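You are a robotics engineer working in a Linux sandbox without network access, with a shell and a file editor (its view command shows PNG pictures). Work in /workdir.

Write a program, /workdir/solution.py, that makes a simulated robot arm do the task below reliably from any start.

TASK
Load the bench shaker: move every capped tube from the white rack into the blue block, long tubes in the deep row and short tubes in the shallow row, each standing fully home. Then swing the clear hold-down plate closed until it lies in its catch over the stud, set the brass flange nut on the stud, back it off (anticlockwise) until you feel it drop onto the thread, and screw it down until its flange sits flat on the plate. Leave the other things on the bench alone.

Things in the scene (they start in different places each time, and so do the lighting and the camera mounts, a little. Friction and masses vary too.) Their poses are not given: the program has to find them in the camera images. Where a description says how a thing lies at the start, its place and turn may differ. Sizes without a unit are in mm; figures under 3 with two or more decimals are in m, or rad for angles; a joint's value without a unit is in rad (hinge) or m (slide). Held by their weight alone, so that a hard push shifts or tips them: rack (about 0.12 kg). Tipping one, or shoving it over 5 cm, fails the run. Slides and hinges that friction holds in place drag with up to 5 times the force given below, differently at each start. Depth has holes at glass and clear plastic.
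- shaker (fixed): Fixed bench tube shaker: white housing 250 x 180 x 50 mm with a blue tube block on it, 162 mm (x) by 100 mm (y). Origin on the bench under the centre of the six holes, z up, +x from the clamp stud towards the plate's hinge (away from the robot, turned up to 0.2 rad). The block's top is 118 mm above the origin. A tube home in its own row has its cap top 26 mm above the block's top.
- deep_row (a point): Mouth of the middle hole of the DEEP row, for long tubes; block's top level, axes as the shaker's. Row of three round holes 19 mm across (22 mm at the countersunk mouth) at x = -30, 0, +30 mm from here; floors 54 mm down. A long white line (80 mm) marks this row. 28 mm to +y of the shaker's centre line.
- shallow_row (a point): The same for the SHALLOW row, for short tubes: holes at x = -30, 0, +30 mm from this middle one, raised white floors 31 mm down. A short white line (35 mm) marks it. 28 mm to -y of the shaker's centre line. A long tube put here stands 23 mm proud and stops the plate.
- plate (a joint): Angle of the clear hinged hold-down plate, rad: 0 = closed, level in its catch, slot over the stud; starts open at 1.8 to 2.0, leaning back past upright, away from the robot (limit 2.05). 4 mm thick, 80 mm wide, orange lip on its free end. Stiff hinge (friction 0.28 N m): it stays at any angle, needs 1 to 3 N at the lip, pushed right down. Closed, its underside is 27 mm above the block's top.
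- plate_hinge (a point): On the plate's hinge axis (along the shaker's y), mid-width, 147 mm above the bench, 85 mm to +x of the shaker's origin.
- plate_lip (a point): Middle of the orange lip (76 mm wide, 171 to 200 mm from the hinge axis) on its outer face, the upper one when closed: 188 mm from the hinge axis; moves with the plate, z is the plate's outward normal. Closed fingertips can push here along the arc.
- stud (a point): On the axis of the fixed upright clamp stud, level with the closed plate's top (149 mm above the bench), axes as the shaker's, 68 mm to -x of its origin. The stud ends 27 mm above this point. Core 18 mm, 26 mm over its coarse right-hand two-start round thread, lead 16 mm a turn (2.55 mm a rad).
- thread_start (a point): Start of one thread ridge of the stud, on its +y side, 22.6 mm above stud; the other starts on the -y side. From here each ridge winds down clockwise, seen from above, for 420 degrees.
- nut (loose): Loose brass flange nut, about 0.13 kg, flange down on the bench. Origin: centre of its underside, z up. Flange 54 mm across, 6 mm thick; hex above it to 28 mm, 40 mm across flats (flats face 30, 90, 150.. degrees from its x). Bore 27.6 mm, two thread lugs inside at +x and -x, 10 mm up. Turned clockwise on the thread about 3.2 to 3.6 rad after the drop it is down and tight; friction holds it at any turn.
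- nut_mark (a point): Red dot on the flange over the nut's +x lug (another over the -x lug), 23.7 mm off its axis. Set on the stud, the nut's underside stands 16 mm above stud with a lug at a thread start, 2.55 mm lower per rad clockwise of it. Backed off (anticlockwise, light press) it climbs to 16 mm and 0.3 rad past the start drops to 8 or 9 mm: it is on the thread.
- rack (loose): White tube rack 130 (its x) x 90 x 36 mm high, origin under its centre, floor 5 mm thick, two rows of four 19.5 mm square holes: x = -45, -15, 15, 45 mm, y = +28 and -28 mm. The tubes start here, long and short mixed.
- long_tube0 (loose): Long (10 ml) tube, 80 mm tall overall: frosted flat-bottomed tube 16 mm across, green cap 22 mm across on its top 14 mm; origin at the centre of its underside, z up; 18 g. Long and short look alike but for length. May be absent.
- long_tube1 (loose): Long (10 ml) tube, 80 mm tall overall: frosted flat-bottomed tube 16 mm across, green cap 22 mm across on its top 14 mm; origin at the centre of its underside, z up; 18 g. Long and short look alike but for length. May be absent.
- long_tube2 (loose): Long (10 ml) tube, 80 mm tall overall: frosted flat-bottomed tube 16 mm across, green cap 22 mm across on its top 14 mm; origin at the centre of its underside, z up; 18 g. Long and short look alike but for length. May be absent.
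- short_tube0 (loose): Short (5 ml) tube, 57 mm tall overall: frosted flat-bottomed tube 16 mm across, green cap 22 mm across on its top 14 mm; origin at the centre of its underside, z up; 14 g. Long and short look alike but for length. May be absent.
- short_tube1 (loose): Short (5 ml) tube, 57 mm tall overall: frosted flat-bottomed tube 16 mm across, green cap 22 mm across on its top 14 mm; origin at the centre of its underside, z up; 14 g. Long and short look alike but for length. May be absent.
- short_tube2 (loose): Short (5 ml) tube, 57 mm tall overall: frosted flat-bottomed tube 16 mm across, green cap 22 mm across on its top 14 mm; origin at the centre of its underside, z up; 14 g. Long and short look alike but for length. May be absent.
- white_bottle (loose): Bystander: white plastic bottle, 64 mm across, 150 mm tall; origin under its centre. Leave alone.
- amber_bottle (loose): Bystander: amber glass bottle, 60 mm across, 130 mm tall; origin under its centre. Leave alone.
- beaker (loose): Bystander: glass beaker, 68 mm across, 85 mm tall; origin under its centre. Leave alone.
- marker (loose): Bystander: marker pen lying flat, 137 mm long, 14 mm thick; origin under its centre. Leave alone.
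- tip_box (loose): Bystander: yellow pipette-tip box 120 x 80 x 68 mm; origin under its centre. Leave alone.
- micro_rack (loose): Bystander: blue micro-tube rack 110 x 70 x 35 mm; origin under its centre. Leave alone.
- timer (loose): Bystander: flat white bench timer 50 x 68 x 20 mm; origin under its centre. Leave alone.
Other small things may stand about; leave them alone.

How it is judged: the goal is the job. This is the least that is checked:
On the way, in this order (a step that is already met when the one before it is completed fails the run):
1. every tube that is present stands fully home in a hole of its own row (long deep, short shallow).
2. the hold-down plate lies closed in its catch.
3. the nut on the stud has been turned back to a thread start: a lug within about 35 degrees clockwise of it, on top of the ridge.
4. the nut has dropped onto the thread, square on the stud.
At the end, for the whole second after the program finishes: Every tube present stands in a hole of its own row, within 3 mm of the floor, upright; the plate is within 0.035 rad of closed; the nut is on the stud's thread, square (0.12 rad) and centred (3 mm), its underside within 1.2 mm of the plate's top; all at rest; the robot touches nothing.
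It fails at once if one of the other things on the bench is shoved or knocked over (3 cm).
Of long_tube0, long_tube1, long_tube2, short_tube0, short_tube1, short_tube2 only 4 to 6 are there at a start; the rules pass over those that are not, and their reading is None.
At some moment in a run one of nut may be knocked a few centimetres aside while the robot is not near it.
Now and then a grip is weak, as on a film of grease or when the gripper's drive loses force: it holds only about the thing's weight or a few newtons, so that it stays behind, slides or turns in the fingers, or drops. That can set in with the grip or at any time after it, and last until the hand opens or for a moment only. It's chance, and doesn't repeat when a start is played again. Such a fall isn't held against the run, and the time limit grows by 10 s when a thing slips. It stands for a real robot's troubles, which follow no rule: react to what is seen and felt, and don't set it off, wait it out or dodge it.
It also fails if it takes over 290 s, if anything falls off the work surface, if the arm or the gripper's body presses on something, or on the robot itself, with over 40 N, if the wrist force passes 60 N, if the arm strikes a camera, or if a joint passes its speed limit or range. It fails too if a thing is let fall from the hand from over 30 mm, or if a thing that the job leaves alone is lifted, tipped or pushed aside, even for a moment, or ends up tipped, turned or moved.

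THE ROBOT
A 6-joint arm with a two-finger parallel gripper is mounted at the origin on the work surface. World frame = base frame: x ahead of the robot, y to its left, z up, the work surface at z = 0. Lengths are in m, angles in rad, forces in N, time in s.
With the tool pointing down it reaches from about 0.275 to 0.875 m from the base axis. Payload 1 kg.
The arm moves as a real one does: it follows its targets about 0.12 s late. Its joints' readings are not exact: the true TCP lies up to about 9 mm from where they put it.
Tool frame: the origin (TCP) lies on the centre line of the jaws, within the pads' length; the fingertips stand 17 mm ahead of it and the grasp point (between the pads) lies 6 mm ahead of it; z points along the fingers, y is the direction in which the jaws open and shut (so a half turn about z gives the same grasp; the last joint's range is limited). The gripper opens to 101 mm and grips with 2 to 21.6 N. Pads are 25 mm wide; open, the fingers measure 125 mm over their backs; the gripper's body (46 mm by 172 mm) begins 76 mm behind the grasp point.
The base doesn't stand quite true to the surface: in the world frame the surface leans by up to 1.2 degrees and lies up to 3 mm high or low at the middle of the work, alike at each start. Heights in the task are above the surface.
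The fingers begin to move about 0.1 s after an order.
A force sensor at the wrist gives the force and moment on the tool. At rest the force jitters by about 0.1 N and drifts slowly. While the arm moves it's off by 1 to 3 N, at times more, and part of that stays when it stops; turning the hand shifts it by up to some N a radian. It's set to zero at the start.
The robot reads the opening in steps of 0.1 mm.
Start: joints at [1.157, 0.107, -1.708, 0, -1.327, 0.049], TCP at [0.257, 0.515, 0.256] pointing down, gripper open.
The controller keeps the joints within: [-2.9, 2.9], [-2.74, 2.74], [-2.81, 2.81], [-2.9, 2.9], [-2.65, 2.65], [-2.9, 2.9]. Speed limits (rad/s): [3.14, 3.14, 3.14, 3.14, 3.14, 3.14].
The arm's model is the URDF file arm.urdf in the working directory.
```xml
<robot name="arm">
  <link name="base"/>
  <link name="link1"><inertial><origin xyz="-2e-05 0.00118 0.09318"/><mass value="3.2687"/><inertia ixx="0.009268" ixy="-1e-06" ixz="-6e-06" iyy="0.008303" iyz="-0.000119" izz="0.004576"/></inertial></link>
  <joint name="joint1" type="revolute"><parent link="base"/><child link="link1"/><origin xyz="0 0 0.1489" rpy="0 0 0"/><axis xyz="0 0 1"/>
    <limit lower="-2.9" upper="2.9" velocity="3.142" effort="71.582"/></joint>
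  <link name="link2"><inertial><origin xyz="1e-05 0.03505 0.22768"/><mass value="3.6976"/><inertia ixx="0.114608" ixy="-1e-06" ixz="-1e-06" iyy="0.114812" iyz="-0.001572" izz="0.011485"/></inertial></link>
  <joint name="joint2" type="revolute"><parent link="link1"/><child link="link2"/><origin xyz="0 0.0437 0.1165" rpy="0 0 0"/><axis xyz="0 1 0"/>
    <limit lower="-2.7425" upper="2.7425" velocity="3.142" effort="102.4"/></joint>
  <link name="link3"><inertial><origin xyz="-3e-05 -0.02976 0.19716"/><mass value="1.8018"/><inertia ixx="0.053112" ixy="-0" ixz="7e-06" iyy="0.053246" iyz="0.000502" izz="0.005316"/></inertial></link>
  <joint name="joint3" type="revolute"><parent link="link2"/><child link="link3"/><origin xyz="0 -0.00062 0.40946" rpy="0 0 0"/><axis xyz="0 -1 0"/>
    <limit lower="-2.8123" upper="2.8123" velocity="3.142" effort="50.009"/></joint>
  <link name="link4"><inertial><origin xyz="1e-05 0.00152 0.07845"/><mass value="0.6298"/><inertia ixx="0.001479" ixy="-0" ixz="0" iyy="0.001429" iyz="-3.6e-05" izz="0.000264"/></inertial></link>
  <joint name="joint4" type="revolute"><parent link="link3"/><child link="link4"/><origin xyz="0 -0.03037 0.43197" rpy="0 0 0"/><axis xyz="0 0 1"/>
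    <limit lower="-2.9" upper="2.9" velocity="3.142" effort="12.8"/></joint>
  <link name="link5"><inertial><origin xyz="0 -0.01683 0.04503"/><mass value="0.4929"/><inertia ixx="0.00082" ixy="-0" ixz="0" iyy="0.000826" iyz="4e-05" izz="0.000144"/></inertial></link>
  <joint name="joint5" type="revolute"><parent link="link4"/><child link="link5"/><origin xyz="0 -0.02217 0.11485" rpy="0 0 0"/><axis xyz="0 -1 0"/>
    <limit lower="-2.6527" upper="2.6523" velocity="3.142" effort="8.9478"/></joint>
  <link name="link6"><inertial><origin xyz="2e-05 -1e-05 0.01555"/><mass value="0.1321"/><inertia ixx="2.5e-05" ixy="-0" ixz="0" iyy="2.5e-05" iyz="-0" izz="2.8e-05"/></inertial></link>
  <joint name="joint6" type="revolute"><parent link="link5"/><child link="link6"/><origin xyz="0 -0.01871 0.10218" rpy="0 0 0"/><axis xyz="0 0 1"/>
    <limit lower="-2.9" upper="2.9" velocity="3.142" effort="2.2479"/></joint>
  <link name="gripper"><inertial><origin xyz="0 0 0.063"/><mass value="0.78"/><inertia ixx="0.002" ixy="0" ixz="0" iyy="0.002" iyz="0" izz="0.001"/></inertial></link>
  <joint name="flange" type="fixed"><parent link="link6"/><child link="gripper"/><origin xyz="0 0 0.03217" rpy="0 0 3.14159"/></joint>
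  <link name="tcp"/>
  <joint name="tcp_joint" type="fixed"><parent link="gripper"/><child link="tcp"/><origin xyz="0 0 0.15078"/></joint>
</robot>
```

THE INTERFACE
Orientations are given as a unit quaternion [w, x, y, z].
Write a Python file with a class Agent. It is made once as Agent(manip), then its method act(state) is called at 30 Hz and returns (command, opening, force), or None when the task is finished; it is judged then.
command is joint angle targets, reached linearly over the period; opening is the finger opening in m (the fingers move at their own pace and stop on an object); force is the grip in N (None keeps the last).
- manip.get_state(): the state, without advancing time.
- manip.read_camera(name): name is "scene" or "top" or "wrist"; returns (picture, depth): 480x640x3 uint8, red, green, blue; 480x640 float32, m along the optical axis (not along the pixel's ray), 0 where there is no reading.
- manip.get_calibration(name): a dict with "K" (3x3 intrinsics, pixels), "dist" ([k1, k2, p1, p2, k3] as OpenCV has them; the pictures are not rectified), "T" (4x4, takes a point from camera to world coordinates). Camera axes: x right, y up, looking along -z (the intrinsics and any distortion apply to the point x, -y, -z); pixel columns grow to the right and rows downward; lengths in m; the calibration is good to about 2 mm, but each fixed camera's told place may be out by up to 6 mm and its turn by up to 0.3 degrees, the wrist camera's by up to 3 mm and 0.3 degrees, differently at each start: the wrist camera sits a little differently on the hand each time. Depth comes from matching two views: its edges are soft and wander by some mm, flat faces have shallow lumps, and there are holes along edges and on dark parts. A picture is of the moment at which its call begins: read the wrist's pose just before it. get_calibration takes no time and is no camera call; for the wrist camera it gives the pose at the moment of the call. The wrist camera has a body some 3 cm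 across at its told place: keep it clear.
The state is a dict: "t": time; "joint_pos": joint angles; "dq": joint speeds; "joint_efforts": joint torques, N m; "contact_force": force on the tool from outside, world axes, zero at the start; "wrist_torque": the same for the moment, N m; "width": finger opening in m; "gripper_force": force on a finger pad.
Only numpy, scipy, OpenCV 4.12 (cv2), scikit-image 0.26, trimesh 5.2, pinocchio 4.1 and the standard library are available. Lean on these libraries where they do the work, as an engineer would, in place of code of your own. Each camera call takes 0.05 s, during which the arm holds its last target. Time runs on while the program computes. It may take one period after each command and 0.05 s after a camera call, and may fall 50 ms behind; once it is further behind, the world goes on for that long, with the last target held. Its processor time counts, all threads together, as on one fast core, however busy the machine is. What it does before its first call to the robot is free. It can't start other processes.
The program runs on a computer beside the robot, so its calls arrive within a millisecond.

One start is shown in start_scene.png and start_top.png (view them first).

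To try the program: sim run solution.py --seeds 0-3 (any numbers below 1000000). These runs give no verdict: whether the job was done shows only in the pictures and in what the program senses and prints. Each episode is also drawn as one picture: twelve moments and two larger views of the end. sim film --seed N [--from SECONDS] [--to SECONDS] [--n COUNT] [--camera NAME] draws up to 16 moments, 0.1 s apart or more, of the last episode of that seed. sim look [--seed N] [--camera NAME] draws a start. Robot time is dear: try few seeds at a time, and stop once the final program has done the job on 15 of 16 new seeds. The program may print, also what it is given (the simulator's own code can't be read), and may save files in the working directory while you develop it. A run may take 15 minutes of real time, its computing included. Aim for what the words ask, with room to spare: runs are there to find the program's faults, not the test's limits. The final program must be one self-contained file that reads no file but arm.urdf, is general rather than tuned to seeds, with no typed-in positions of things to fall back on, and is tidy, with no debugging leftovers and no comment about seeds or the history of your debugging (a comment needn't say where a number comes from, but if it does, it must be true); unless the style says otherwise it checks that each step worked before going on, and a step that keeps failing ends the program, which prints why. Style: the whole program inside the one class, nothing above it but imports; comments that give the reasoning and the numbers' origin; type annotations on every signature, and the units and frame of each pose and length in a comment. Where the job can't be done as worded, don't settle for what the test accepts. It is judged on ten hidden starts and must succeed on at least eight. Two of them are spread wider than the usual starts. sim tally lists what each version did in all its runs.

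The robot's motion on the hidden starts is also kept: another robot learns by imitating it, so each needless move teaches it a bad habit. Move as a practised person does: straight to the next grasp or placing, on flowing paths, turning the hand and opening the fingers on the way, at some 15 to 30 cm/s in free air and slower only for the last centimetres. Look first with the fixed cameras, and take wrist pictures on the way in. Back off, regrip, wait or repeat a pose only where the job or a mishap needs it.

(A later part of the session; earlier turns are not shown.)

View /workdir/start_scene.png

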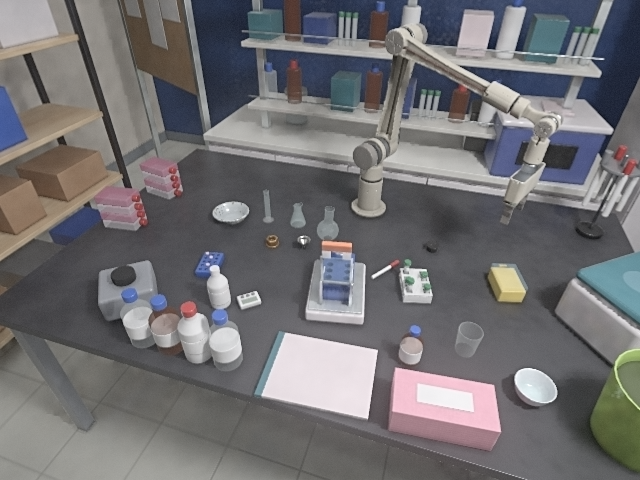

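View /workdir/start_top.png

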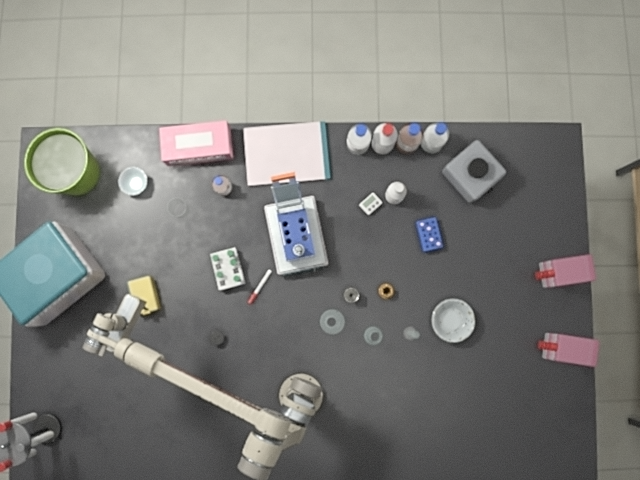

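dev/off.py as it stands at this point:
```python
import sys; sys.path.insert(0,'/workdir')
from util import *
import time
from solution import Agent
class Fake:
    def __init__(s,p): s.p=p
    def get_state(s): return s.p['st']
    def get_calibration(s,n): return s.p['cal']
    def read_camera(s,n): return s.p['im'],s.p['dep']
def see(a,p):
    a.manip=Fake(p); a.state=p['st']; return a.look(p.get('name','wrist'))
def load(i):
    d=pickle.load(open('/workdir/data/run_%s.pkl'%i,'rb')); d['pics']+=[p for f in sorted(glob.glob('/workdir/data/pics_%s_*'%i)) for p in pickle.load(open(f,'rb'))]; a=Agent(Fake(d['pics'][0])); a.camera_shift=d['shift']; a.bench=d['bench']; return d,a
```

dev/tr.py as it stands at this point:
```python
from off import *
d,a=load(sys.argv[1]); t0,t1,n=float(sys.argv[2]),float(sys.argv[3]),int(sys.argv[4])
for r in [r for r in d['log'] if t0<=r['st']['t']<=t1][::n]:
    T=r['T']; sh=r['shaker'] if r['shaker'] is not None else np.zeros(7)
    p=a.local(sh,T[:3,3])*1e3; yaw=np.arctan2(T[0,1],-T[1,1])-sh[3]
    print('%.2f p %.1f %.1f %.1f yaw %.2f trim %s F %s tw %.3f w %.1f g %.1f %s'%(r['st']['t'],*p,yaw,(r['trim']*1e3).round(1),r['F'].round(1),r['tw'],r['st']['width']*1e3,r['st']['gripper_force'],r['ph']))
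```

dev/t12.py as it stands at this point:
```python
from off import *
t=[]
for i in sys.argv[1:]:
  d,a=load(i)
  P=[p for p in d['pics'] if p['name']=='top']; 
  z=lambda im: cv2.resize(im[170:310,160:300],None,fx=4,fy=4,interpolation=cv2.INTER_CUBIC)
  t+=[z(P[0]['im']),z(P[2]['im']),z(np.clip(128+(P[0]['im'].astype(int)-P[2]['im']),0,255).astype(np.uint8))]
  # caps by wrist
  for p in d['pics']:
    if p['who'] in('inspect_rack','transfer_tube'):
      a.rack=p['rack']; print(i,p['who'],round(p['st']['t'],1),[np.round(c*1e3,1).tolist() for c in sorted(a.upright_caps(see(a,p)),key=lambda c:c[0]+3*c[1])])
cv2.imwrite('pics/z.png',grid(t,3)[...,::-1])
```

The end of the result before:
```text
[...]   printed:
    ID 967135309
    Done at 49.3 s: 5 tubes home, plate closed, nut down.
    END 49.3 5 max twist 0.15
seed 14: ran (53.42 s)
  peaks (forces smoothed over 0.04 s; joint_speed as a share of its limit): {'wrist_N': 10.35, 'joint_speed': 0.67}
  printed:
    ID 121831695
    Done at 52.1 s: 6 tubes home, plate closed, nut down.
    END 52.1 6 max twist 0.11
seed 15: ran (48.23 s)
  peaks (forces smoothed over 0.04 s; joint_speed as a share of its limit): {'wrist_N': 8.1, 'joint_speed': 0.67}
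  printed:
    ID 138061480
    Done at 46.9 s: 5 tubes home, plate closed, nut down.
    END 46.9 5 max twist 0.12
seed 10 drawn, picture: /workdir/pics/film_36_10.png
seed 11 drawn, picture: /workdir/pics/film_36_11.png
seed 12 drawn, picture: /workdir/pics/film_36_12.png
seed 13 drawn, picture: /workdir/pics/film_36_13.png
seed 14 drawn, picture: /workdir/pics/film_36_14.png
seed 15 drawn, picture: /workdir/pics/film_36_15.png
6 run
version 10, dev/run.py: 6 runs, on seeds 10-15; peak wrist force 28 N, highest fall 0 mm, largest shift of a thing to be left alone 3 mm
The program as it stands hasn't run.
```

```bash
cd /workdir; cat > dev/t15.py <<'E'
from off import *
import re
for i in sys.argv[1:]:
  d,a=load(i); m={}
  for l in d['log']:
    k='/'.join(re.sub(r':\d+','',x) for x in l['ph'].split('/') if not re.match('move|wait|settle|load_t|turn_nut',x)); f=np.linalg.norm(l['F'])
    if f>m.get(k,(0,))[0]: m[k]=(f,l['st']['t'])
  print(i,{k:'%.1f@%.1f'%v for k,v in m.items() if v[0]>3.5})
  k=np.argmax([np.abs(l['st']['dq']).max() for l in d['log']]); print('   dq',d['log'][k]['st']['t'],d['log'][k]['st']['dq'].round(1),d['log'][k]['ph'])
E
python3 dev/t15.py 966609756 966805326 968056952 967135309 121831695 138061480; python3 dev/tr.py 967135309 37 49 4
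```

```text
966609756 {'close_plate': '7.7@29.2', 'fit_nut/find_nut': '3.7@29.7', 'fit_nut/set_nut': '3.5@35.0', 'fit_nut/back_off_nut': '4.3@37.4'}
   dq 31.6 [ 0.   0.2 -0.1 -0.   0.2 -2. ] fit_nut:1210/take_nut:1287/move:231
966805326 {'close_plate': '6.5@33.8', 'fit_nut/back_off_nut': '4.7@41.8'}
   dq 35.75 [-0.   0.2 -0.1 -0.   0.3 -1.6] fit_nut:1210/take_nut:1287/move:231
968056952 {'close_plate': '10.3@41.0', 'fit_nut/take_nut': '3.7@42.4', 'fit_nut/back_off_nut': '4.6@52.1'}
   dq 46.3167 [-0.   0.1 -0.1  0.   0.2  2. ] fit_nut:1210/take_nut:1287/move:231
967135309 {'close_plate': '28.5@35.7', 'fit_nut/find_nut': '7.0@35.8', 'fit_nut/back_off_nut': '4.6@43.1'}
   dq 47.1167 [-0.  -0.  -0.   0.   0.   1.3] fit_nut:1216/tighten_nut:1406/turn_nut:1375
121831695 {'close_plate': '11.1@38.2', 'fit_nut/set_nut': '3.6@43.4', 'fit_nut/back_off_nut': '4.9@46.0'}
   dq 7.2167 [ 0.6 -0.  -0.2 -0.4 -0.   2.1] load_tubes:807/load_tube:868/transfer_tube:910/move:231
138061480 {'close_plate': '8.9@32.3', 'fit_nut/back_off_nut': '4.9@40.9'}
   dq 34.85 [-0.1  0.  -0.2 -0.   0.2 -2.1] fit_nut:1210/take_nut:1287/move:231
37.02 p -77.1 -206.8 209.8 yaw -0.00 trim [0. 0. 0.] F [-0.3 -0.3 -0.2] tw 0.000 w 60.0 g 0.0 fit_nut:1210/take_nut:1287/move:231
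37.15 p -72.1 -233.8 206.8 yaw -0.01 trim [0. 0. 0.] F [ 0.7 -1.6  0.5] tw -0.006 w 60.0 g 0.0 fit_nut:1210/take_nut:1287/move:231
37.28 p -69.4 -246.7 193.5 yaw -0.07 trim [0. 0. 0.] F [ 0.  -0.3  0.9] tw 0.005 w 60.0 g 0.0 fit_nut:1210/take_nut:1287/move:231
37.42 p -69.4 -249.6 170.0 yaw -0.16 trim [0. 0. 0.] F [ 0.4 -0.9 -0.2] tw -0.001 w 60.0 g 0.0 fit_nut:1210/take_nut:1287/move:231
37.55 p -70.4 -251.5 143.5 yaw -0.27 trim [0. 0. 0.] F [ 0.7  0.5 -0.5] tw -0.006 w 60.0 g 0.0 fit_nut:1210/take_nut:1287/move:231
37.68 p -70.4 -253.5 117.2 yaw -0.35 trim [0. 0. 0.] F [ 1.1 -0.1 -0. ] tw -0.015 w 60.0 g 0.0 fit_nut:1210/take_nut:1291/grip_nut:1262/move:231
37.87 p -71.6 -254.5 88.1 yaw -0.40 trim [0. 0. 0.] F [-0.9  0.2  0.6] tw -0.021 w 60.0 g 0.0 fit_nut:1210/take_nut:1291/grip_nut:1262/move:231
38.00 p -69.6 -255.3 68.3 yaw -0.40 trim [0. 0. 0.] F [ 0.7  0.3 -0. ] tw -0.020 w 60.0 g 0.0 fit_nut:1210/take_nut:1291/grip_nut:1262/move:231
38.13 p -71.0 -255.4 51.6 yaw -0.40 trim [0. 0. 0.] F [ 0.3 -0.1 -0.6] tw -0.009 w 60.0 g 0.0 fit_nut:1210/take_nut:1291/grip_nut:1263/settle:243/wait:238
38.27 p -69.2 -256.2 41.5 yaw -0.40 trim [0. 0. 0.] F [ 1.2 -0.1 -0.2] tw -0.013 w 60.0 g 0.0 fit_nut:1210/take_nut:1291/grip_nut:1263/settle:243/wait:238
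38.40 p -70.5 -256.3 31.3 yaw -0.40 trim [0. 0. 0.] F [-0.3  0.1 -0.3] tw -0.005 w 60.0 g 0.0 fit_nut:1210/take_nut:1291/grip_nut:1266/clasp:289/wait:238
38.53 p -70.6 -256.4 27.2 yaw -0.40 trim [0. 0. 0.] F [-0.3  0.2  0.2] tw -0.002 w 58.4 g 0.0 fit_nut:1210/take_nut:1291/grip_nut:1266/clasp:289/wait:238
38.67 p -69.9 -256.6 27.3 yaw -0.40 trim [0. 0. 0.] F [0.  0.3 0.5] tw -0.003 w 42.2 g 0.0 fit_nut:1210/take_nut:1291/grip_nut:1266/clasp:289/wait:238
38.80 p -69.9 -256.5 27.3 yaw -0.40 trim [0. 0. 0.] F [-0.1  0.2  0.7] tw -0.006 w 40.0 g 21.5 fit_nut:1211/set_nut:1326/move:231
38.93 p -70.8 -256.3 27.4 yaw -0.40 trim [0. 0. 0.] F [ 0.8 -0.  -1. ] tw -0.010 w 40.0 g 21.5 fit_nut:1211/set_nut:1327/move:231
39.07 p -73.8 -255.6 35.3 yaw -0.40 trim [0. 0. 0.] F [ 0.2  0.3 -2.5] tw -0.003 w 40.0 g 21.5 fit_nut:1211/set_nut:1327/move:231
39.20 p -73.2 -255.5 61.1 yaw -0.40 trim [0. 0. 0.] F [-0.4  0.4 -1.6] tw 0.001 w 40.0 g 21.5 fit_nut:1211/set_nut:1327/move:231
39.33 p -71.9 -255.6 97.3 yaw -0.40 trim [0. 0. 0.] F [ 0.2  0.8 -1.7] tw -0.001 w 40.0 g 21.5 fit_nut:1211/set_nut:1331/move:231
39.47 p -71.0 -253.8 132.5 yaw -0.39 trim [0. 0. 0.] F [-0.4 -1.3 -0.9] tw -0.004 w 40.0 g 21.5 fit_nut:1211/set_nut:1331/move:231
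39.60 p -70.7 -236.5 157.0 yaw -0.32 trim [0. 0. 0.] F [-0.2 -1.3 -1.1] tw 0.001 w 40.0 g 21.5 fit_nut:1211/set_nut:1331/move:231
39.73 p -70.4 -205.1 173.7 yaw -0.20 trim [0. 0. 0.] F [-0.6 -0.1 -1.3] tw 0.007 w 40.0 g 21.5 fit_nut:1211/set_nut:1331/move:231
39.87 p -70.4 -171.0 188.8 yaw -0.06 trim [0. 0. 0.] F [-1.2  0.3 -1. ] tw 0.011 w 40.0 g 21.5 fit_nut:1211/set_nut:1332/move:231
40.00 p -71.2 -137.1 202.8 yaw 0.07 trim [0. 0. 0.] F [-1.3 -0.2 -0.7] tw 0.020 w 40.0 g 21.5 fit_nut:1211/set_nut:1332/move:231
40.13 p -70.0 -106.1 215.6 yaw 0.20 trim [0. 0. 0.] F [-1.1 -0.1 -0.5] tw 0.020 w 40.0 g 21.5 fit_nut:1211/set_nut:1332/move:231
40.27 p -70.0 -77.6 220.4 yaw 0.31 trim [0. 0. 0.] F [-1.1  0.3 -0.6] tw 0.036 w 40.0 g 21.5 fit_nut:1211/set_nut:1332/move:231
40.45 p -70.0 -39.9 222.2 yaw 0.46 trim [0. 0. 0.] F [-0.9  2.1 -0.7] tw 0.046 w 40.0 g 21.5 fit_nut:1211/set_nut:1334/move:231
40.58 p -69.6 -20.0 222.4 yaw 0.54 trim [0. 0. 0.] F [-1.  -0.3 -0.4] tw 0.043 w 40.0 g 21.5 fit_nut:1211/set_nut:1334/move:231
40.72 p -68.4 -4.5 220.4 yaw 0.60 trim [0. 0. 0.] F [-0.8 -0.  -0.4] tw 0.045 w 40.0 g 21.5 fit_nut:1211/set_nut:1335/settle:243/wait:238
40.85 p -67.4 -0.7 213.9 yaw 0.62 trim [0. 0. 0.] F [-1.3 -0.3 -1.2] tw 0.039 w 40.0 g 21.5 fit_nut:1211/set_nut:1335/settle:243/wait:238
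40.98 p -67.4 -0.3 207.0 yaw 0.62 trim [0. 0. 0.] F [ 0.5 -0.2 -0. ] tw 0.005 w 40.0 g 21.5 fit_nut:1211/set_nut:1338/move:231
41.12 p -67.5 -0.1 203.8 yaw 0.62 trim [0. 0. 0.] F [-0.2 -0.  -0.3] tw -0.005 w 40.0 g 21.5 fit_nut:1211/set_nut:1338/move:231
41.25 p -66.7 0.3 202.9 yaw 0.62 trim [0. 0. 0.] F [-0.  -0.4  0.2] tw -0.000 w 40.0 g 21.5 fit_nut:1211/set_nut:1338/move:231
41.38 p -67.1 0.4 199.0 yaw 0.62 trim [0. 0. 0.] F [-0.4 -0.4  0.1] tw -0.006 w 40.0 g 21.5 fit_nut:1211/set_nut:1339/settle:243/wait:238
41.52 p -67.4 0.5 194.8 yaw 0.62 trim [0. 0. 0.] F [-0.3 -0.2 -0.2] tw 0.002 w 40.0 g 21.5 fit_nut:1211/set_nut:1339/settle:243/wait:238
41.65 p -67.5 0.5 191.7 yaw 0.62 trim [ 0.   0.  -0.9] F [-0.3 -0.2 -0.4] tw 0.003 w 40.0 g 21.5 fit_nut:1211/set_nut:1341/wait:238
41.78 p -67.1 0.6 190.5 yaw 0.62 trim [ 0.   0.  -1.8] F [-0.3 -0.1  0.3] tw 0.003 w 40.0 g 21.5 fit_nut:1211/set_nut:1341/wait:238
41.92 p -66.7 0.6 190.2 yaw 0.62 trim [ 0.   0.  -1.5] F [-0.3 -0.2  1.3] tw -0.003 w 40.0 g 21.5 fit_nut:1211/set_nut:1341/wait:238
42.05 p -66.7 0.6 190.2 yaw 0.62 trim [ 0.   0.  -1.5] F [-0.2 -0.2  1.4] tw 0.001 w 40.0 g 21.5 fit_nut:1211/set_nut:1341/wait:238
42.18 p -66.7 0.6 190.2 yaw 0.62 trim [ 0.   0.  -1.8] F [-0.2 -0.2  1.7] tw -0.008 w 40.0 g 21.5 fit_nut:1215/back_off_nut:1390/turn_nut:1375
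42.32 p -66.7 0.6 190.1 yaw 0.63 trim [ 0.   0.  -1.5] F [-0.1 -0.1  2.5] tw -0.021 w 40.0 g 21.5 fit_nut:1215/back_off_nut:1390/turn_nut:1375
42.45 p -66.6 0.8 190.2 yaw 0.67 trim [ 0.   0.  -1.1] F [ 0.3 -0.2  3.1] tw -0.004 w 40.0 g 21.5 fit_nut:1215/back_off_nut:1390/turn_nut:1375
42.58 p -66.7 1.1 190.4 yaw 0.76 trim [ 0.   0.  -0.9] F [-0.1  0.2  3.1] tw -0.020 w 40.0 g 21.5 fit_nut:1215/back_off_nut:1390/turn_nut:1375
42.72 p -66.9 1.3 190.7 yaw 0.86 trim [ 0.  0. -0.] F [-0.3  0.3  4.4] tw -0.016 w 40.0 g 21.5 fit_nut:1215/back_off_nut:1390/turn_nut:1375
42.85 p -67.1 1.3 190.9 yaw 0.97 trim [ 0.   0.  -0.1] F [0.  0.6 3.7] tw 0.001 w 40.0 g 21.5 fit_nut:1215/back_off_nut:1390/turn_nut:1375
42.98 p -67.1 1.3 191.2 yaw 1.07 trim [0.  0.  0.4] F [-0.1  0.3  4.1] tw -0.010 w 40.0 g 21.5 fit_nut:1215/back_off_nut:1390/turn_nut:1375
43.12 p -67.5 1.5 191.5 yaw 1.18 trim [0.  0.  0.9] F [-0.4  1.   4.5] tw -0.002 w 40.0 g 21.5 fit_nut:1215/back_off_nut:1390/turn_nut:1375
43.25 p -67.6 1.4 191.7 yaw 1.29 trim [0.  0.  0.7] F [0.  0.6 3.8] tw -0.006 w 40.0 g 21.5 fit_nut:1215/back_off_nut:1390/turn_nut:1375
43.38 p -67.7 1.4 192.0 yaw 1.39 trim [0.  0.  0.9] F [ 0.  -0.   3.6] tw 0.004 w 40.0 g 21.5 fit_nut:1215/back_off_nut:1390/turn_nut:1375
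43.52 p -68.1 1.4 192.1 yaw 1.50 trim [0.  0.  1.3] F [-0.2  0.2  4.2] tw 0.010 w 40.0 g 21.5 fit_nut:1215/back_off_nut:1390/turn_nut:1375
43.65 p -68.6 1.3 192.2 yaw 1.61 trim [0.  0.  1.4] F [-0.4  0.8  4.3] tw 0.008 w 40.0 g 21.5 fit_nut:1215/back_off_nut:1390/turn_nut:1375
43.78 p -68.4 0.7 191.8 yaw 1.71 trim [ 0.  0. -0.] F [ 0.5 -0.6  2.3] tw 0.027 w 40.0 g 21.5 fit_nut:1215/back_off_nut:1391/turn_nut:1375
43.92 p -68.3 1.3 190.5 yaw 1.81 trim [ 0.   0.  -1.8] F [0.7 0.2 1.2] tw 0.037 w 40.0 g 21.5 fit_nut:1215/back_off_nut:1391/turn_nut:1375
44.05 p -69.1 1.0 187.9 yaw 1.87 trim [ 0.  0. -5.] F [ 0.5 -0.   0.1] tw 0.028 w 40.0 g 21.5 fit_nut:1215/back_off_nut:1392/wait:238
44.18 p -69.3 1.0 185.5 yaw 1.91 trim [ 0.   0.  -5.6] F [ 0.4 -0.   1.7] tw 0.014 w 40.0 g 21.5 fit_nut:1216/tighten_nut:1406/turn_nut:1375
44.32 p -68.8 1.2 185.5 yaw 1.92 trim [ 0.   0.  -5.3] F [-0.2  0.4  2.3] tw 0.014 w 40.0 g 21.5 fit_nut:1216/tighten_nut:1406/turn_nut:1375
44.45 p -68.6 1.2 185.4 yaw 1.86 trim [ 0.   0.  -5.8] F [ 0.4 -0.   1.4] tw 0.021 w 40.0 g 21.5 fit_nut:1216/tighten_nut:1406/turn_nut:1375
44.58 p -68.4 1.2 185.0 yaw 1.72 trim [ 0.   0.  -6.2] F [ 0.3 -0.2  1.3] tw 0.018 w 40.0 g 21.5 fit_nut:1216/tighten_nut:1406/turn_nut:1375
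44.72 p -68.3 1.3 184.6 yaw 1.55 trim [ 0.   0.  -6.5] F [-0.1  0.2  1.6] tw 0.020 w 40.0 g 21.5 fit_nut:1216/tighten_nut:1406/turn_nut:1375
44.85 p -68.1 1.3 184.2 yaw 1.38 trim [ 0.   0.  -7.2] F [-0.6  0.4  1.1] tw 0.013 w 40.0 g 21.5 fit_nut:1216/tighten_nut:1406/turn_nut:1375
44.98 p -67.9 1.4 183.7 yaw 1.20 trim [ 0.   0.  -8.2] F [-0.2  0.2  0. ] tw 0.018 w 40.0 g 21.5 fit_nut:1216/tighten_nut:1406/turn_nut:1375
45.12 p -67.5 1.4 183.3 yaw 1.03 trim [ 0.   0.  -8.2] F [ 1.2 -0.3  0.9] tw 0.014 w 40.0 g 21.5 fit_nut:1216/tighten_nut:1406/turn_nut:1375
45.25 p -67.5 1.4 182.9 yaw 0.86 trim [ 0.   0.  -8.5] F [-0.1 -0.4  1.1] tw 0.008 w 40.0 g 21.5 fit_nut:1216/tighten_nut:1406/turn_nut:1375
45.38 p -67.3 1.2 182.5 yaw 0.69 trim [ 0.   0.  -8.9] F [-0.3 -0.1  1. ] tw -0.001 w 40.0 g 21.5 fit_nut:1216/tighten_nut:1406/turn_nut:1375
45.52 p -67.2 1.0 182.1 yaw 0.51 trim [ 0.   0.  -9.2] F [ 0.5 -0.3  1.1] tw -0.005 w 40.0 g 21.5 fit_nut:1216/tighten_nut:1406/turn_nut:1375
45.65 p -67.2 0.7 181.7 yaw 0.34 trim [ 0.   0.  -9.3] F [ 0.  -0.2  1.8] tw -0.014 w 40.0 g 21.5 fit_nut:1216/tighten_nut:1406/turn_nut:1375
45.78 p -67.5 0.5 181.3 yaw 0.17 trim [  0.    0.  -10.1] F [-0.2 -0.6  1.1] tw -0.011 w 40.0 g 21.5 fit_nut:1216/tighten_nut:1406/turn_nut:1375
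45.92 p -67.2 0.3 180.9 yaw -0.00 trim [  0.    0.  -10.4] F [-0.1 -0.5  1.2] tw -0.021 w 40.0 g 21.5 fit_nut:1216/tighten_nut:1406/turn_nut:1375
46.05 p -67.2 0.3 180.4 yaw -0.18 trim [  0.   -0.  -11.1] F [-0.3 -0.6  0.6] tw -0.035 w 40.0 g 21.5 fit_nut:1216/tighten_nut:1406/turn_nut:1375
46.18 p -67.1 -0.0 180.0 yaw -0.35 trim [  0.   -0.  -11.3] F [ 0.  -0.6  1.2] tw -0.034 w 40.0 g 21.5 fit_nut:1216/tighten_nut:1406/turn_nut:1375
46.32 p -67.2 -0.2 179.5 yaw -0.52 trim [  0.   -0.  -11.9] F [-0.7 -0.9  1. ] tw -0.045 w 40.0 g 21.5 fit_nut:1216/tighten_nut:1406/turn_nut:1375
46.45 p -67.3 -0.5 179.1 yaw -0.69 trim [  0.   -0.  -12.2] F [-0.5 -0.3  1.3] tw -0.060 w 40.0 g 21.5 fit_nut:1216/tighten_nut:1406/turn_nut:1375
46.58 p -67.5 -0.5 178.6 yaw -0.86 trim [  0.   -0.  -13.2] F [0.3 0.6 0.1] tw -0.055 w 40.0 g 21.5 fit_nut:1216/tighten_nut:1406/turn_nut:1375
46.72 p -67.6 -0.7 178.1 yaw -1.04 trim [  0.   -0.  -13.1] F [-0.9  0.1  1.4] tw -0.057 w 40.0 g 21.5 fit_nut:1216/tighten_nut:1406/turn_nut:1375
46.85 p -67.7 -0.8 177.7 yaw -1.21 trim [  0.   -0.  -13.8] F [ 0.1 -0.   0.9] tw -0.065 w 40.0 g 21.5 fit_nut:1216/tighten_nut:1406/turn_nut:1375
46.98 p -68.1 -0.9 177.2 yaw -1.38 trim [  0.   -0.  -14.4] F [-0.8 -0.3  0.6] tw -0.072 w 40.0 g 21.5 fit_nut:1216/tighten_nut:1406/turn_nut:1375
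47.12 p -68.3 -0.9 176.8 yaw -1.55 trim [  0.   -0.  -14.5] F [-0.8 -0.8  1.2] tw -0.065 w 40.0 g 21.5 fit_nut:1216/tighten_nut:1406/turn_nut:1375
47.25 p -68.2 -0.9 176.8 yaw -1.73 trim [  0.  -0. -14.] F [-0.8  0.4  2.3] tw -0.057 w 40.0 g 21.5 fit_nut:1216/tighten_nut:1407/turn_nut:1375
47.38 p -68.3 -0.9 176.8 yaw -1.90 trim [  0.   -0.  -14.1] F [-0.7  0.5  2.1] tw -0.063 w 40.0 g 21.5 fit_nut:1216/tighten_nut:1407/turn_nut:1375
47.52 p -68.3 -0.9 176.8 yaw -2.04 trim [  0.   -0.  -14.1] F [-0.4  0.7  2. ] tw -0.059 w 40.0 g 21.5 fit_nut:1216/tighten_nut:1407/turn_nut:1375
47.65 p -68.3 -0.9 176.8 yaw -2.12 trim [  0.   -0.  -14.2] F [0.3 0.2 1.9] tw -0.051 w 40.0 g 21.5 fit_nut:1216/tighten_nut:1407/turn_nut:1375
47.78 p -68.3 -1.1 176.7 yaw -2.19 trim [  0.   -0.  -14.2] F [ 0.3 -0.3  1.9] tw -0.017 w 40.0 g 21.5 fit_nut:1216/tighten_nut:1407/turn_nut:1375
47.92 p -68.3 -1.2 176.7 yaw -2.25 trim [  0.   -0.  -14.2] F [ 0.1 -0.2  1.9] tw 0.002 w 40.0 g 21.5 fit_nut:1216/tighten_nut:1407/turn_nut:1375
48.05 p -68.5 -1.1 176.7 yaw -2.31 trim [  0.   -0.  -14.1] F [ 0.3 -0.4  2.3] tw 0.026 w 40.0 g 21.5 fit_nut:1216/tighten_nut:1407/turn_nut:1375
48.18 p -68.5 -1.0 176.7 yaw -2.37 trim [  0.   -0.  -14.4] F [0.3 0.2 1.7] tw 0.047 w 40.0 g 21.6 fit_nut:1216/tighten_nut:1407/turn_nut:1375
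48.32 p -68.5 -1.0 176.7 yaw -2.42 trim [  0.   -0.  -14.3] F [0.3 0.4 1.9] tw 0.078 w 40.0 g 21.6 fit_nut:1216/tighten_nut:1407/turn_nut:1375
48.45 p -68.5 -1.0 176.6 yaw -2.47 trim [0. 0. 0.] F [0.2 0.1 1.9] tw 0.121 w 40.0 g 21.6 fit_nut:1216/tighten_nut:1409/release:299/wait:238
48.58 p -68.9 -0.6 176.2 yaw -2.46 trim [0. 0. 0.] F [-0.1  1.   1.2] tw -0.038 w 48.9 g 0.0 fit_nut:1216/tighten_nut:1410/move:231
48.72 p -68.6 -0.6 176.5 yaw -2.45 trim [0. 0. 0.] F [0.1 0.7 1.3] tw -0.055 w 59.2 g 0.0 fit_nut:1216/tighten_nut:1410/move:231
48.85 p -70.3 -1.2 177.3 yaw -2.45 trim [0. 0. 0.] F [-0.4  1.1  0.7] tw -0.051 w 60.0 g 0.0 fit_nut:1216/tighten_nut:1410/move:231
48.98 p -69.5 -1.2 188.5 yaw -2.45 trim [0. 0. 0.] F [-0.2  1.8  0.8] tw -0.048 w 60.0 g 0.0 fit_nut:1216/tighten_nut:1410/move:231
```

```bash
cd /workdir; python3 dev/tr.py 967135309 33 36.2 2 | cut -c1-130; python3 dev/tr.py 966609756 27.8 29.9 2| cut -c1-130;  sed -i 's/a.rack=p/a.rack=p/' dev/t12.py; python3 dev/t12.py 966609756 966805326 968056952 967135309 121831695 138061480 | cut -c1-220
```

```text
33.00 p 50.2 -0.5 350.4 yaw -0.00 trim [0. 0. 0.] F [ 5.9 -1.1 -3.6] tw -0.003 w 0.5 g 2.6 close_plate:1171/move:231
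33.07 p 36.7 -0.5 348.1 yaw -0.00 trim [0. 0. 0.] F [ 6.  -0.5 -2.1] tw 0.002 w 0.5 g 2.5 close_plate:1171/move:231
33.13 p 23.5 -0.5 345.0 yaw -0.00 trim [0. 0. 0.] F [ 6.  -0.6 -2.3] tw -0.008 w 0.5 g 2.5 close_plate:1171/move:231
33.20 p 10.5 -0.4 340.6 yaw -0.00 trim [0. 0. 0.] F [ 6.5 -0.1 -1.9] tw -0.006 w 0.5 g 2.4 close_plate:1171/move:231
33.27 p -2.0 -0.4 335.0 yaw 0.00 trim [0. 0. 0.] F [ 5.9 -1.  -1.5] tw -0.008 w 0.5 g 2.4 close_plate:1171/move:231
33.33 p -13.9 -0.4 328.3 yaw 0.00 trim [0. 0. 0.] F [ 5.5 -0.7 -1.3] tw -0.004 w 0.5 g 2.4 close_plate:1171/move:231
33.40 p -25.0 -0.4 320.5 yaw 0.00 trim [0. 0. 0.] F [ 6.4 -1.7 -1.3] tw -0.003 w 0.5 g 2.3 close_plate:1171/move:231
33.47 p -35.5 -0.4 311.7 yaw 0.00 trim [0. 0. 0.] F [ 5.9 -1.3 -0.2] tw -0.005 w 0.5 g 2.3 close_plate:1171/move:231
33.53 p -45.2 -0.4 302.1 yaw 0.00 trim [0. 0. 0.] F [ 6.5 -1.6  0.3] tw -0.007 w 0.5 g 2.3 close_plate:1171/move:231
33.60 p -53.9 -0.4 292.3 yaw 0.00 trim [0. 0. 0.] F [ 6.2 -1.2  1.2] tw -0.009 w 0.5 g 2.2 close_plate:1171/move:231
33.67 p -61.3 -0.4 282.6 yaw 0.00 trim [0. 0. 0.] F [ 6.1 -1.3  0.1] tw -0.017 w 0.5 g 2.2 close_plate:1171/move:231
33.73 p -67.7 -0.4 273.2 yaw 0.00 trim [0. 0. 0.] F [ 5.5 -0.9  0.9] tw -0.012 w 0.5 g 2.2 close_plate:1171/move:231
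33.80 p -73.3 -0.4 263.8 yaw 0.00 trim [0. 0. 0.] F [ 4.2 -1.4  2.3] tw -0.013 w 0.5 g 2.2 close_plate:1171/move:231
33.87 p -78.7 -0.3 253.5 yaw 0.00 trim [0. 0. 0.] F [ 4.9 -1.7  3.2] tw -0.005 w 0.5 g 2.2 close_plate:1171/move:231
33.93 p -84.1 -0.3 241.1 yaw 0.00 trim [0. 0. 0.] F [ 5.  -2.1  3.2] tw -0.015 w 0.5 g 2.2 close_plate:1173/move:231
34.00 p -88.8 -0.3 228.2 yaw 0.00 trim [0. 0. 0.] F [ 5.3 -1.9  2.6] tw -0.007 w 0.5 g 2.1 close_plate:1173/move:231
34.07 p -92.0 -0.3 217.1 yaw 0.00 trim [0. 0. 0.] F [ 5.  -1.9  2.8] tw -0.004 w 0.5 g 2.1 close_plate:1173/move:231
34.13 p -94.4 -0.2 206.9 yaw 0.00 trim [0. 0. 0.] F [ 5.7 -2.4  4.4] tw 0.007 w 0.5 g 2.1 close_plate:1173/move:231
34.20 p -97.3 0.2 196.5 yaw 0.00 trim [0. 0. 0.] F [ 5.6 -2.1  3.6] tw -0.000 w 0.5 g 2.1 close_plate:1173/move:231
34.27 p -99.7 0.5 188.1 yaw 0.00 trim [0. 0. 0.] F [ 4.3 -1.8  3.2] tw 0.000 w 0.5 g 2.1 close_plate:1173/move:231
34.33 p -100.6 0.6 182.3 yaw 0.00 trim [0. 0. 0.] F [ 4.  -1.9  3.9] tw 0.009 w 0.5 g 2.0 close_plate:1174/move:231
34.40 p -100.9 0.6 177.9 yaw 0.00 trim [0. 0. 0.] F [ 4.3 -1.6  4. ] tw 0.004 w 0.5 g 2.1 close_plate:1174/move:231
34.47 p -101.1 0.6 173.7 yaw 0.00 trim [0. 0. 0.] F [ 4.3 -1.4  4.3] tw 0.015 w 0.5 g 2.1 close_plate:1174/move:231
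34.53 p -101.9 0.7 169.7 yaw 0.00 trim [0. 0. 0.] F [ 4.  -0.9  4.2] tw 0.007 w 0.5 g 2.1 close_plate:1174/move:231
34.60 p -102.4 0.8 167.4 yaw 0.00 trim [0. 0. 0.] F [ 4.1 -1.   3.8] tw 0.008 w 0.5 g 0.6 close_plate:1174/move:231
34.67 p -102.7 0.9 167.2 yaw 0.00 trim [0. 0. 0.] F [ 1.7 -0.5  8.3] tw 0.007 w 0.5 g 4.8 close_plate:1174/move:231
34.73 p -102.7 0.9 167.2 yaw 0.00 trim [0. 0. 0.] F [ 0.4 -0.4 12.2] tw -0.005 w 0.5 g 6.1 close_plate:1174/move:231
34.80 p -102.7 0.9 167.2 yaw 0.00 trim [0. 0. 0.] F [-0.2 -0.5 13. ] tw -0.001 w 0.5 g 6.7 close_plate:1174/move:231
34.87 p -102.7 0.9 167.2 yaw 0.00 trim [0. 0. 0.] F [-1.  -0.5 14.2] tw -0.004 w 0.5 g 7.2 close_plate:1174/move:231
34.93 p -102.7 0.9 167.2 yaw 0.00 trim [0. 0. 0.] F [-1.4 -0.6 15.4] tw -0.006 w 0.5 g 7.8 close_plate:1174/move:231
35.00 p -102.7 0.9 167.2 yaw 0.00 trim [0. 0. 0.] F [-2.  -0.5 16.5] tw -0.012 w 0.5 g 8.4 close_plate:1174/move:231
35.07 p -102.7 0.9 167.1 yaw 0.00 trim [0. 0. 0.] F [-2.5 -0.5 17.6] tw -0.012 w 0.5 g 9.0 close_plate:1174/move:231
35.13 p -102.7 1.0 167.1 yaw 0.00 trim [0. 0. 0.] F [-3.2 -0.6 18.8] tw -0.009 w 0.5 g 9.6 close_plate:1174/move:231
35.20 p -102.7 1.0 167.1 yaw 0.00 trim [0. 0. 0.] F [-3.7 -0.6 20. ] tw -0.007 w 0.5 g 10.2 close_plate:1174/move:231
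35.27 p -102.7 0.9 167.1 yaw 0.00 trim [0. 0. 0.] F [-4.5 -0.4 21.2] tw -0.011 w 0.5 g 10.8 close_plate:1174/move:231
35.33 p -102.6 1.0 167.1 yaw 0.00 trim [0. 0. 0.] F [-4.9 -0.5 22.3] tw -0.017 w 0.5 g 11.4 close_plate:1174/move:231
35.40 p -102.6 1.0 167.0 yaw 0.00 trim [0. 0. 0.] F [-5.5 -0.6 23.5] tw -0.021 w 0.5 g 12.0 close_plate:1174/move:231
35.47 p -102.6 1.0 167.0 yaw 0.00 trim [0. 0. 0.] F [-6.1 -0.5 24.7] tw -0.004 w 0.5 g 12.6 close_plate:1174/move:231
35.53 p -102.6 1.0 167.0 yaw 0.00 trim [0. 0. 0.] F [-6.8 -0.6 26. ] tw -0.005 w 0.5 g 13.2 close_plate:1175/move:231
35.60 p -102.6 1.0 167.0 yaw 0.00 trim [0. 0. 0.] F [-7.2 -0.5 27. ] tw -0.020 w 0.5 g 13.7 close_plate:1175/move:231
35.67 p -102.6 1.0 167.0 yaw 0.00 trim [0. 0. 0.] F [-7.5 -0.5 27.5] tw -0.022 w 0.5 g 13.7 close_plate:1175/move:231
35.73 p -102.6 1.0 167.0 yaw 0.00 trim [0. 0. 0.] F [-6.1 -0.6 25. ] tw -0.012 w 0.5 g 11.7 close_plate:1175/move:231
35.80 p -102.7 0.9 167.2 yaw 0.00 trim [0. 0. 0.] F [-1.7 -0.7 14.6] tw -0.005 w 0.5 g 5.4 close_plate:1175/move:231
35.97 p -111.1 -0.5 175.7 yaw -0.00 trim [0. 0. 0.] F [ 2.  -0.7  0.4] tw 0.002 w 0.5 g 0.0 fit_nut:1205/find_nut:1250/move:231
36.03 p -107.2 0.0 183.2 yaw -0.00 trim [0. 0. 0.] F [ 2.3 -0.1 -1.1] tw 0.006 w 0.5 g 0.0 fit_nut:1205/find_nut:1250/move:231
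36.10 p -109.6 -0.9 191.8 yaw 0.00 trim [0. 0. 0.] F [ 0.1 -0.1 -1.3] tw -0.000 w 5.4 g 0.0 fit_nut:1205/find_nut:1250/move:231
36.17 p -106.9 -3.2 204.7 yaw 0.00 trim [0. 0. 0.] F [ 0.4  1.2 -0.1] tw -0.000 w 13.7 g 0.0 fit_nut:1205/find_nut:1250/move:231
27.82 p -24.3 -0.3 322.7 yaw 0.00 trim [0. 0. 0.] F [ 2.3 -0.2  0.1] tw 0.003 w 0.5 g 0.9 close_plate:1171/move:231
27.88 p -33.1 -0.3 315.9 yaw 0.00 trim [0. 0. 0.] F [ 2.3 -0.1 -0.7] tw 0.003 w 0.5 g 0.9 close_plate:1171/move:231
27.95 p -41.4 -0.3 308.5 yaw 0.00 trim [0. 0. 0.] F [ 2.2 -0.7 -0.9] tw 0.001 w 0.5 g 0.9 close_plate:1171/move:231
28.02 p -49.3 -0.3 300.6 yaw 0.00 trim [0. 0. 0.] F [ 1.9 -0.6 -0.1] tw 0.010 w 0.5 g 0.9 close_plate:1171/move:231
28.08 p -56.6 -0.3 292.1 yaw 0.00 trim [0. 0. 0.] F [ 2.2 -0.4 -0.4] tw 0.009 w 0.5 g 0.8 close_plate:1171/move:231
28.15 p -63.5 -0.4 283.1 yaw 0.00 trim [0. 0. 0.] F [ 2.2 -1.4  0.3] tw 0.004 w 0.5 g 0.8 close_plate:1171/move:231
28.22 p -69.8 -0.4 273.7 yaw 0.00 trim [0. 0. 0.] F [ 1.5 -0.9  0.9] tw -0.004 w 0.5 g 0.8 close_plate:1171/move:231
28.28 p -75.7 -0.4 263.6 yaw 0.00 trim [0. 0. 0.] F [ 2.  -0.2  1.1] tw -0.001 w 0.5 g 0.8 close_plate:1171/move:231
28.35 p -81.6 -0.4 252.3 yaw 0.00 trim [0. 0. 0.] F [ 2.  -1.1 -0.1] tw -0.004 w 0.5 g 0.8 close_plate:1171/move:231
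28.42 p -86.9 -0.3 240.0 yaw 0.00 trim [0. 0. 0.] F [ 1.2 -0.4 -0.2] tw -0.006 w 0.5 g 0.8 close_plate:1173/move:231
28.48 p -91.5 -0.3 227.4 yaw 0.00 trim [0. 0. 0.] F [ 1.9 -1.   0.8] tw -0.001 w 0.5 g 0.8 close_plate:1173/move:231
28.55 p -95.2 -0.2 215.1 yaw -0.00 trim [0. 0. 0.] F [ 2.1 -0.5  1.1] tw -0.000 w 0.5 g 0.7 close_plate:1173/move:231
28.62 p -98.1 -0.0 203.4 yaw -0.00 trim [0. 0. 0.] F [ 1.8 -0.5  0.6] tw 0.001 w 0.5 g 0.7 close_plate:1173/move:231
28.68 p -100.4 0.1 193.2 yaw -0.00 trim [0. 0. 0.] F [ 1.3 -0.1 -0.3] tw 0.001 w 0.5 g 0.7 close_plate:1173/move:231
28.75 p -101.9 0.2 185.4 yaw -0.00 trim [0. 0. 0.] F [ 0.8 -0.4  0.2] tw 0.003 w 0.5 g 0.7 close_plate:1173/move:231
28.82 p -102.3 0.2 180.1 yaw 0.00 trim [0. 0. 0.] F [ 1.1 -0.5  0.4] tw -0.005 w 0.5 g 0.7 close_plate:1174/move:231
28.88 p -102.5 0.2 176.1 yaw 0.00 trim [0. 0. 0.] F [ 1.  -0.7  0.9] tw 0.012 w 0.5 g 0.7 close_plate:1174/move:231
28.95 p -102.7 0.2 172.2 yaw 0.00 trim [0. 0. 0.] F [ 0.5 -0.8  1.2] tw -0.004 w 0.5 g 0.7 close_plate:1174/move:231
29.02 p -102.7 0.2 168.5 yaw 0.00 trim [0. 0. 0.] F [ 0.7 -0.8  0.8] tw 0.005 w 0.5 g 0.7 close_plate:1174/move:231
29.08 p -102.8 0.2 166.2 yaw 0.00 trim [0. 0. 0.] F [ 0.8 -0.6  2.7] tw 0.016 w 0.5 g 3.7 close_plate:1175/move:231
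29.15 p -102.6 0.5 166.2 yaw 0.00 trim [0. 0. 0.] F [-1.1 -0.2  6.7] tw -0.010 w 0.5 g 4.0 close_plate:1175/move:231
29.22 p -102.5 0.5 166.2 yaw 0.00 trim [0. 0. 0.] F [-2.   0.1  7.2] tw 0.004 w 0.5 g 3.8 close_plate:1175/move:231
29.28 p -102.6 0.5 166.2 yaw 0.00 trim [0. 0. 0.] F [-1.8  0.2  7. ] tw -0.003 w 0.5 g 3.5 close_plate:1175/move:231
29.35 p -102.9 0.5 166.4 yaw 0.00 trim [0. 0. 0.] F [ 0.9 -0.2  1.6] tw -0.002 w 0.5 g 0.0 close_plate:1175/move:231
29.52 p -103.5 0.5 184.1 yaw 0.00 trim [0. 0. 0.] F [0.4 0.4 0.1] tw -0.000 w 0.5 g 0.0 fit_nut:1205/find_nut:1250/move:231
29.58 p -102.2 0.6 190.1 yaw 0.00 trim [0. 0. 0.] F [1.1 0.1 0.2] tw -0.008 w 0.5 g 0.0 fit_nut:1205/find_nut:1250/move:231
29.65 p -106.8 -0.8 195.6 yaw 0.00 trim [0. 0. 0.] F [-1.2  0.5 -2.5] tw 0.003 w 5.4 g 0.0 fit_nut:1205/find_nut:1250/move:231
29.72 p -104.1 -3.1 208.0 yaw 0.00 trim [0. 0. 0.] F [-1.3  0.9 -1.7] tw -0.003 w 13.7 g 0.0 fit_nut:1205/find_nut:1250/move:231
29.78 p -98.9 -9.4 219.8 yaw 0.00 trim [0. 0. 0.] F [-0.8  0.8  1.1] tw 0.010 w 22.9 g 0.0 fit_nut:1205/find_nut:1250/move:231
29.85 p -95.0 -21.1 224.6 yaw 0.00 trim [0. 0. 0.] F [-0.2  1.6  1.4] tw -0.007 w 32.4 g 0.0 fit_nut:1205/find_nut:1250/move:231
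966609756 inspect_rack 1.4 [[379.8, 230.2, 61.1], [463.9, 203.8, 86.1], [424.4, 274.4, 62.6], [480.0, 256.9, 86.9]]
966609756 transfer_tube 2.0 [[465.0, 203.0, 85.8], [425.2, 273.5, 62.1], [481.5, 256.2, 86.6]]
966609756 transfer_tube 7.6 [[465.3, 202.0, 86.1]]
966609756 transfer_tube 13.7 [[379.5, 229.5, 61.2], [424.1, 273.3, 62.8]]
966609756 transfer_tube 20.1 [[424.7, 274.0, 62.1]]
966805326 inspect_rack 1.6 [[453.1, 176.5, 86.5], [422.8, 222.8, 85.6], [503.0, 209.4, 87.9], [527.8, 225.2, 65.7], [497.4, 271.3, 64.8]]
966805326 transfer_tube 2.1 [[422.7, 223.1, 85.3], [502.7, 209.7, 87.6], [527.5, 226.0, 65.4], [497.0, 271.7, 64.5]]
966805326 transfer_tube 7.8 [[453.4, 175.6, 86.0], [502.6, 208.9, 87.4], [527.2, 224.9, 65.1], [496.9, 271.2, 64.1]]
966805326 transfer_tube 13.3 [[502.9, 209.2, 87.0], [528.1, 225.3, 64.8], [497.6, 271.2, 63.7]]
966805326 transfer_tube 18.9 [[527.6, 224.9, 64.3], [497.7, 271.2, 63.4]]
966805326 transfer_tube 25.0 [[496.4, 271.7, 63.6]]
968056952 inspect_rack 1.0 [[393.9, 394.0, 84.2], [452.7, 406.2, 62.5], [481.4, 411.5, 86.3], [413.1, 454.6, 62.1], [471.1, 466.8, 63.5]]
968056952 transfer_tube 1.6 [[394.5, 393.8, 84.4], [453.4, 405.8, 62.8], [482.1, 411.3, 86.6], [413.4, 454.4, 62.3], [471.5, 465.9, 63.8]]
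968056952 transfer_tube 8.3 [[454.2, 405.6, 62.5], [483.1, 411.5, 86.3], [472.8, 466.1, 63.5]]
968056952 transfer_tube 15.0 [[454.0, 405.7, 62.5], [414.1, 454.5, 62.0], [472.6, 466.1, 63.5]]
968056952 transfer_tube 22.0 [[413.7, 454.7, 61.4], [472.2, 466.6, 63.0]]
968056952 transfer_tube 29.3 [[413.2, 454.8, 61.8]]
968056952 transfer_tube 31.3 [[413.0, 454.2, 61.8]]
967135309 inspect_rack 1.2 [[383.8, 292.3, 83.7], [441.5, 306.3, 85.5], [470.7, 313.7, 86.3], [400.7, 353.5, 61.3], [458.3, 367.8, 63.2]]
967135309 transfer_tube 1.7 [[384.1, 292.0, 83.6], [442.1, 306.3, 85.3], [471.5, 312.9, 86.2], [458.6, 367.4, 63.0]]
967135309 transfer_tube 7.6 [[471.5, 312.7, 85.9], [459.3, 366.9, 62.5]]
967135309 transfer_tube 13.5 [[383.2, 291.7, 84.1], [400.5, 352.9, 61.7], [458.3, 366.5, 63.5]]
967135309 transfer_tube 19.5 [[399.6, 353.9, 60.6], [458.0, 367.1, 62.5]]
967135309 transfer_tube 25.9 [[399.1, 353.4, 61.3]]
121831695 inspect_rack 1.5 [[519.1, 178.2, 63.4], [491.0, 189.9, 85.9], [436.8, 212.9, 61.2], [540.6, 229.2, 87.5], [485.3, 252.7, 86.1], [458.7, 264.5, 62.2]]
121831695 transfer_tube 2.1 [[519.3, 177.9, 63.4], [491.1, 189.3, 85.8], [540.2, 229.1, 87.6], [485.5, 252.2, 86.0]]
121831695 transfer_tube 7.7 [[520.1, 176.8, 63.5], [491.8, 188.4, 85.9], [540.9, 228.0, 87.6]]
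121831695 transfer_tube 12.8 [[491.6, 188.4, 86.0], [437.2, 211.7, 61.3], [541.0, 228.1, 87.7]]
121831695 transfer_tube 17.9 [[540.8, 228.5, 87.0]]
121831695 transfer_tube 23.3 [[436.5, 211.9, 61.8], [458.3, 263.2, 62.7]]
121831695 transfer_tube 29.3 [[457.9, 263.7, 62.2]]
138061480 inspect_rack 1.4 [[417.7, 242.2, 85.0], [477.6, 242.3, 63.3], [507.3, 242.8, 63.9]]
138061480 transfer_tube 2.0 [[418.2, 242.2, 85.1], [477.5, 242.7, 63.4], [506.6, 242.6, 64.0], [447.1, 297.5, 86.1], [506.3, 297.4, 64.4]]
138061480 transfer_tube 7.3 [[479.7, 242.6, 63.1], [508.9, 242.7, 63.8], [508.9, 297.7, 64.1]]
138061480 transfer_tube 12.6 [[478.9, 242.6, 63.2], [508.2, 297.7, 64.3]]
138061480 transfer_tube 18.2 [[508.1, 298.8, 63.8]]
138061480 transfer_tube 23.6 [[447.0, 299.7, 85.8]]
```

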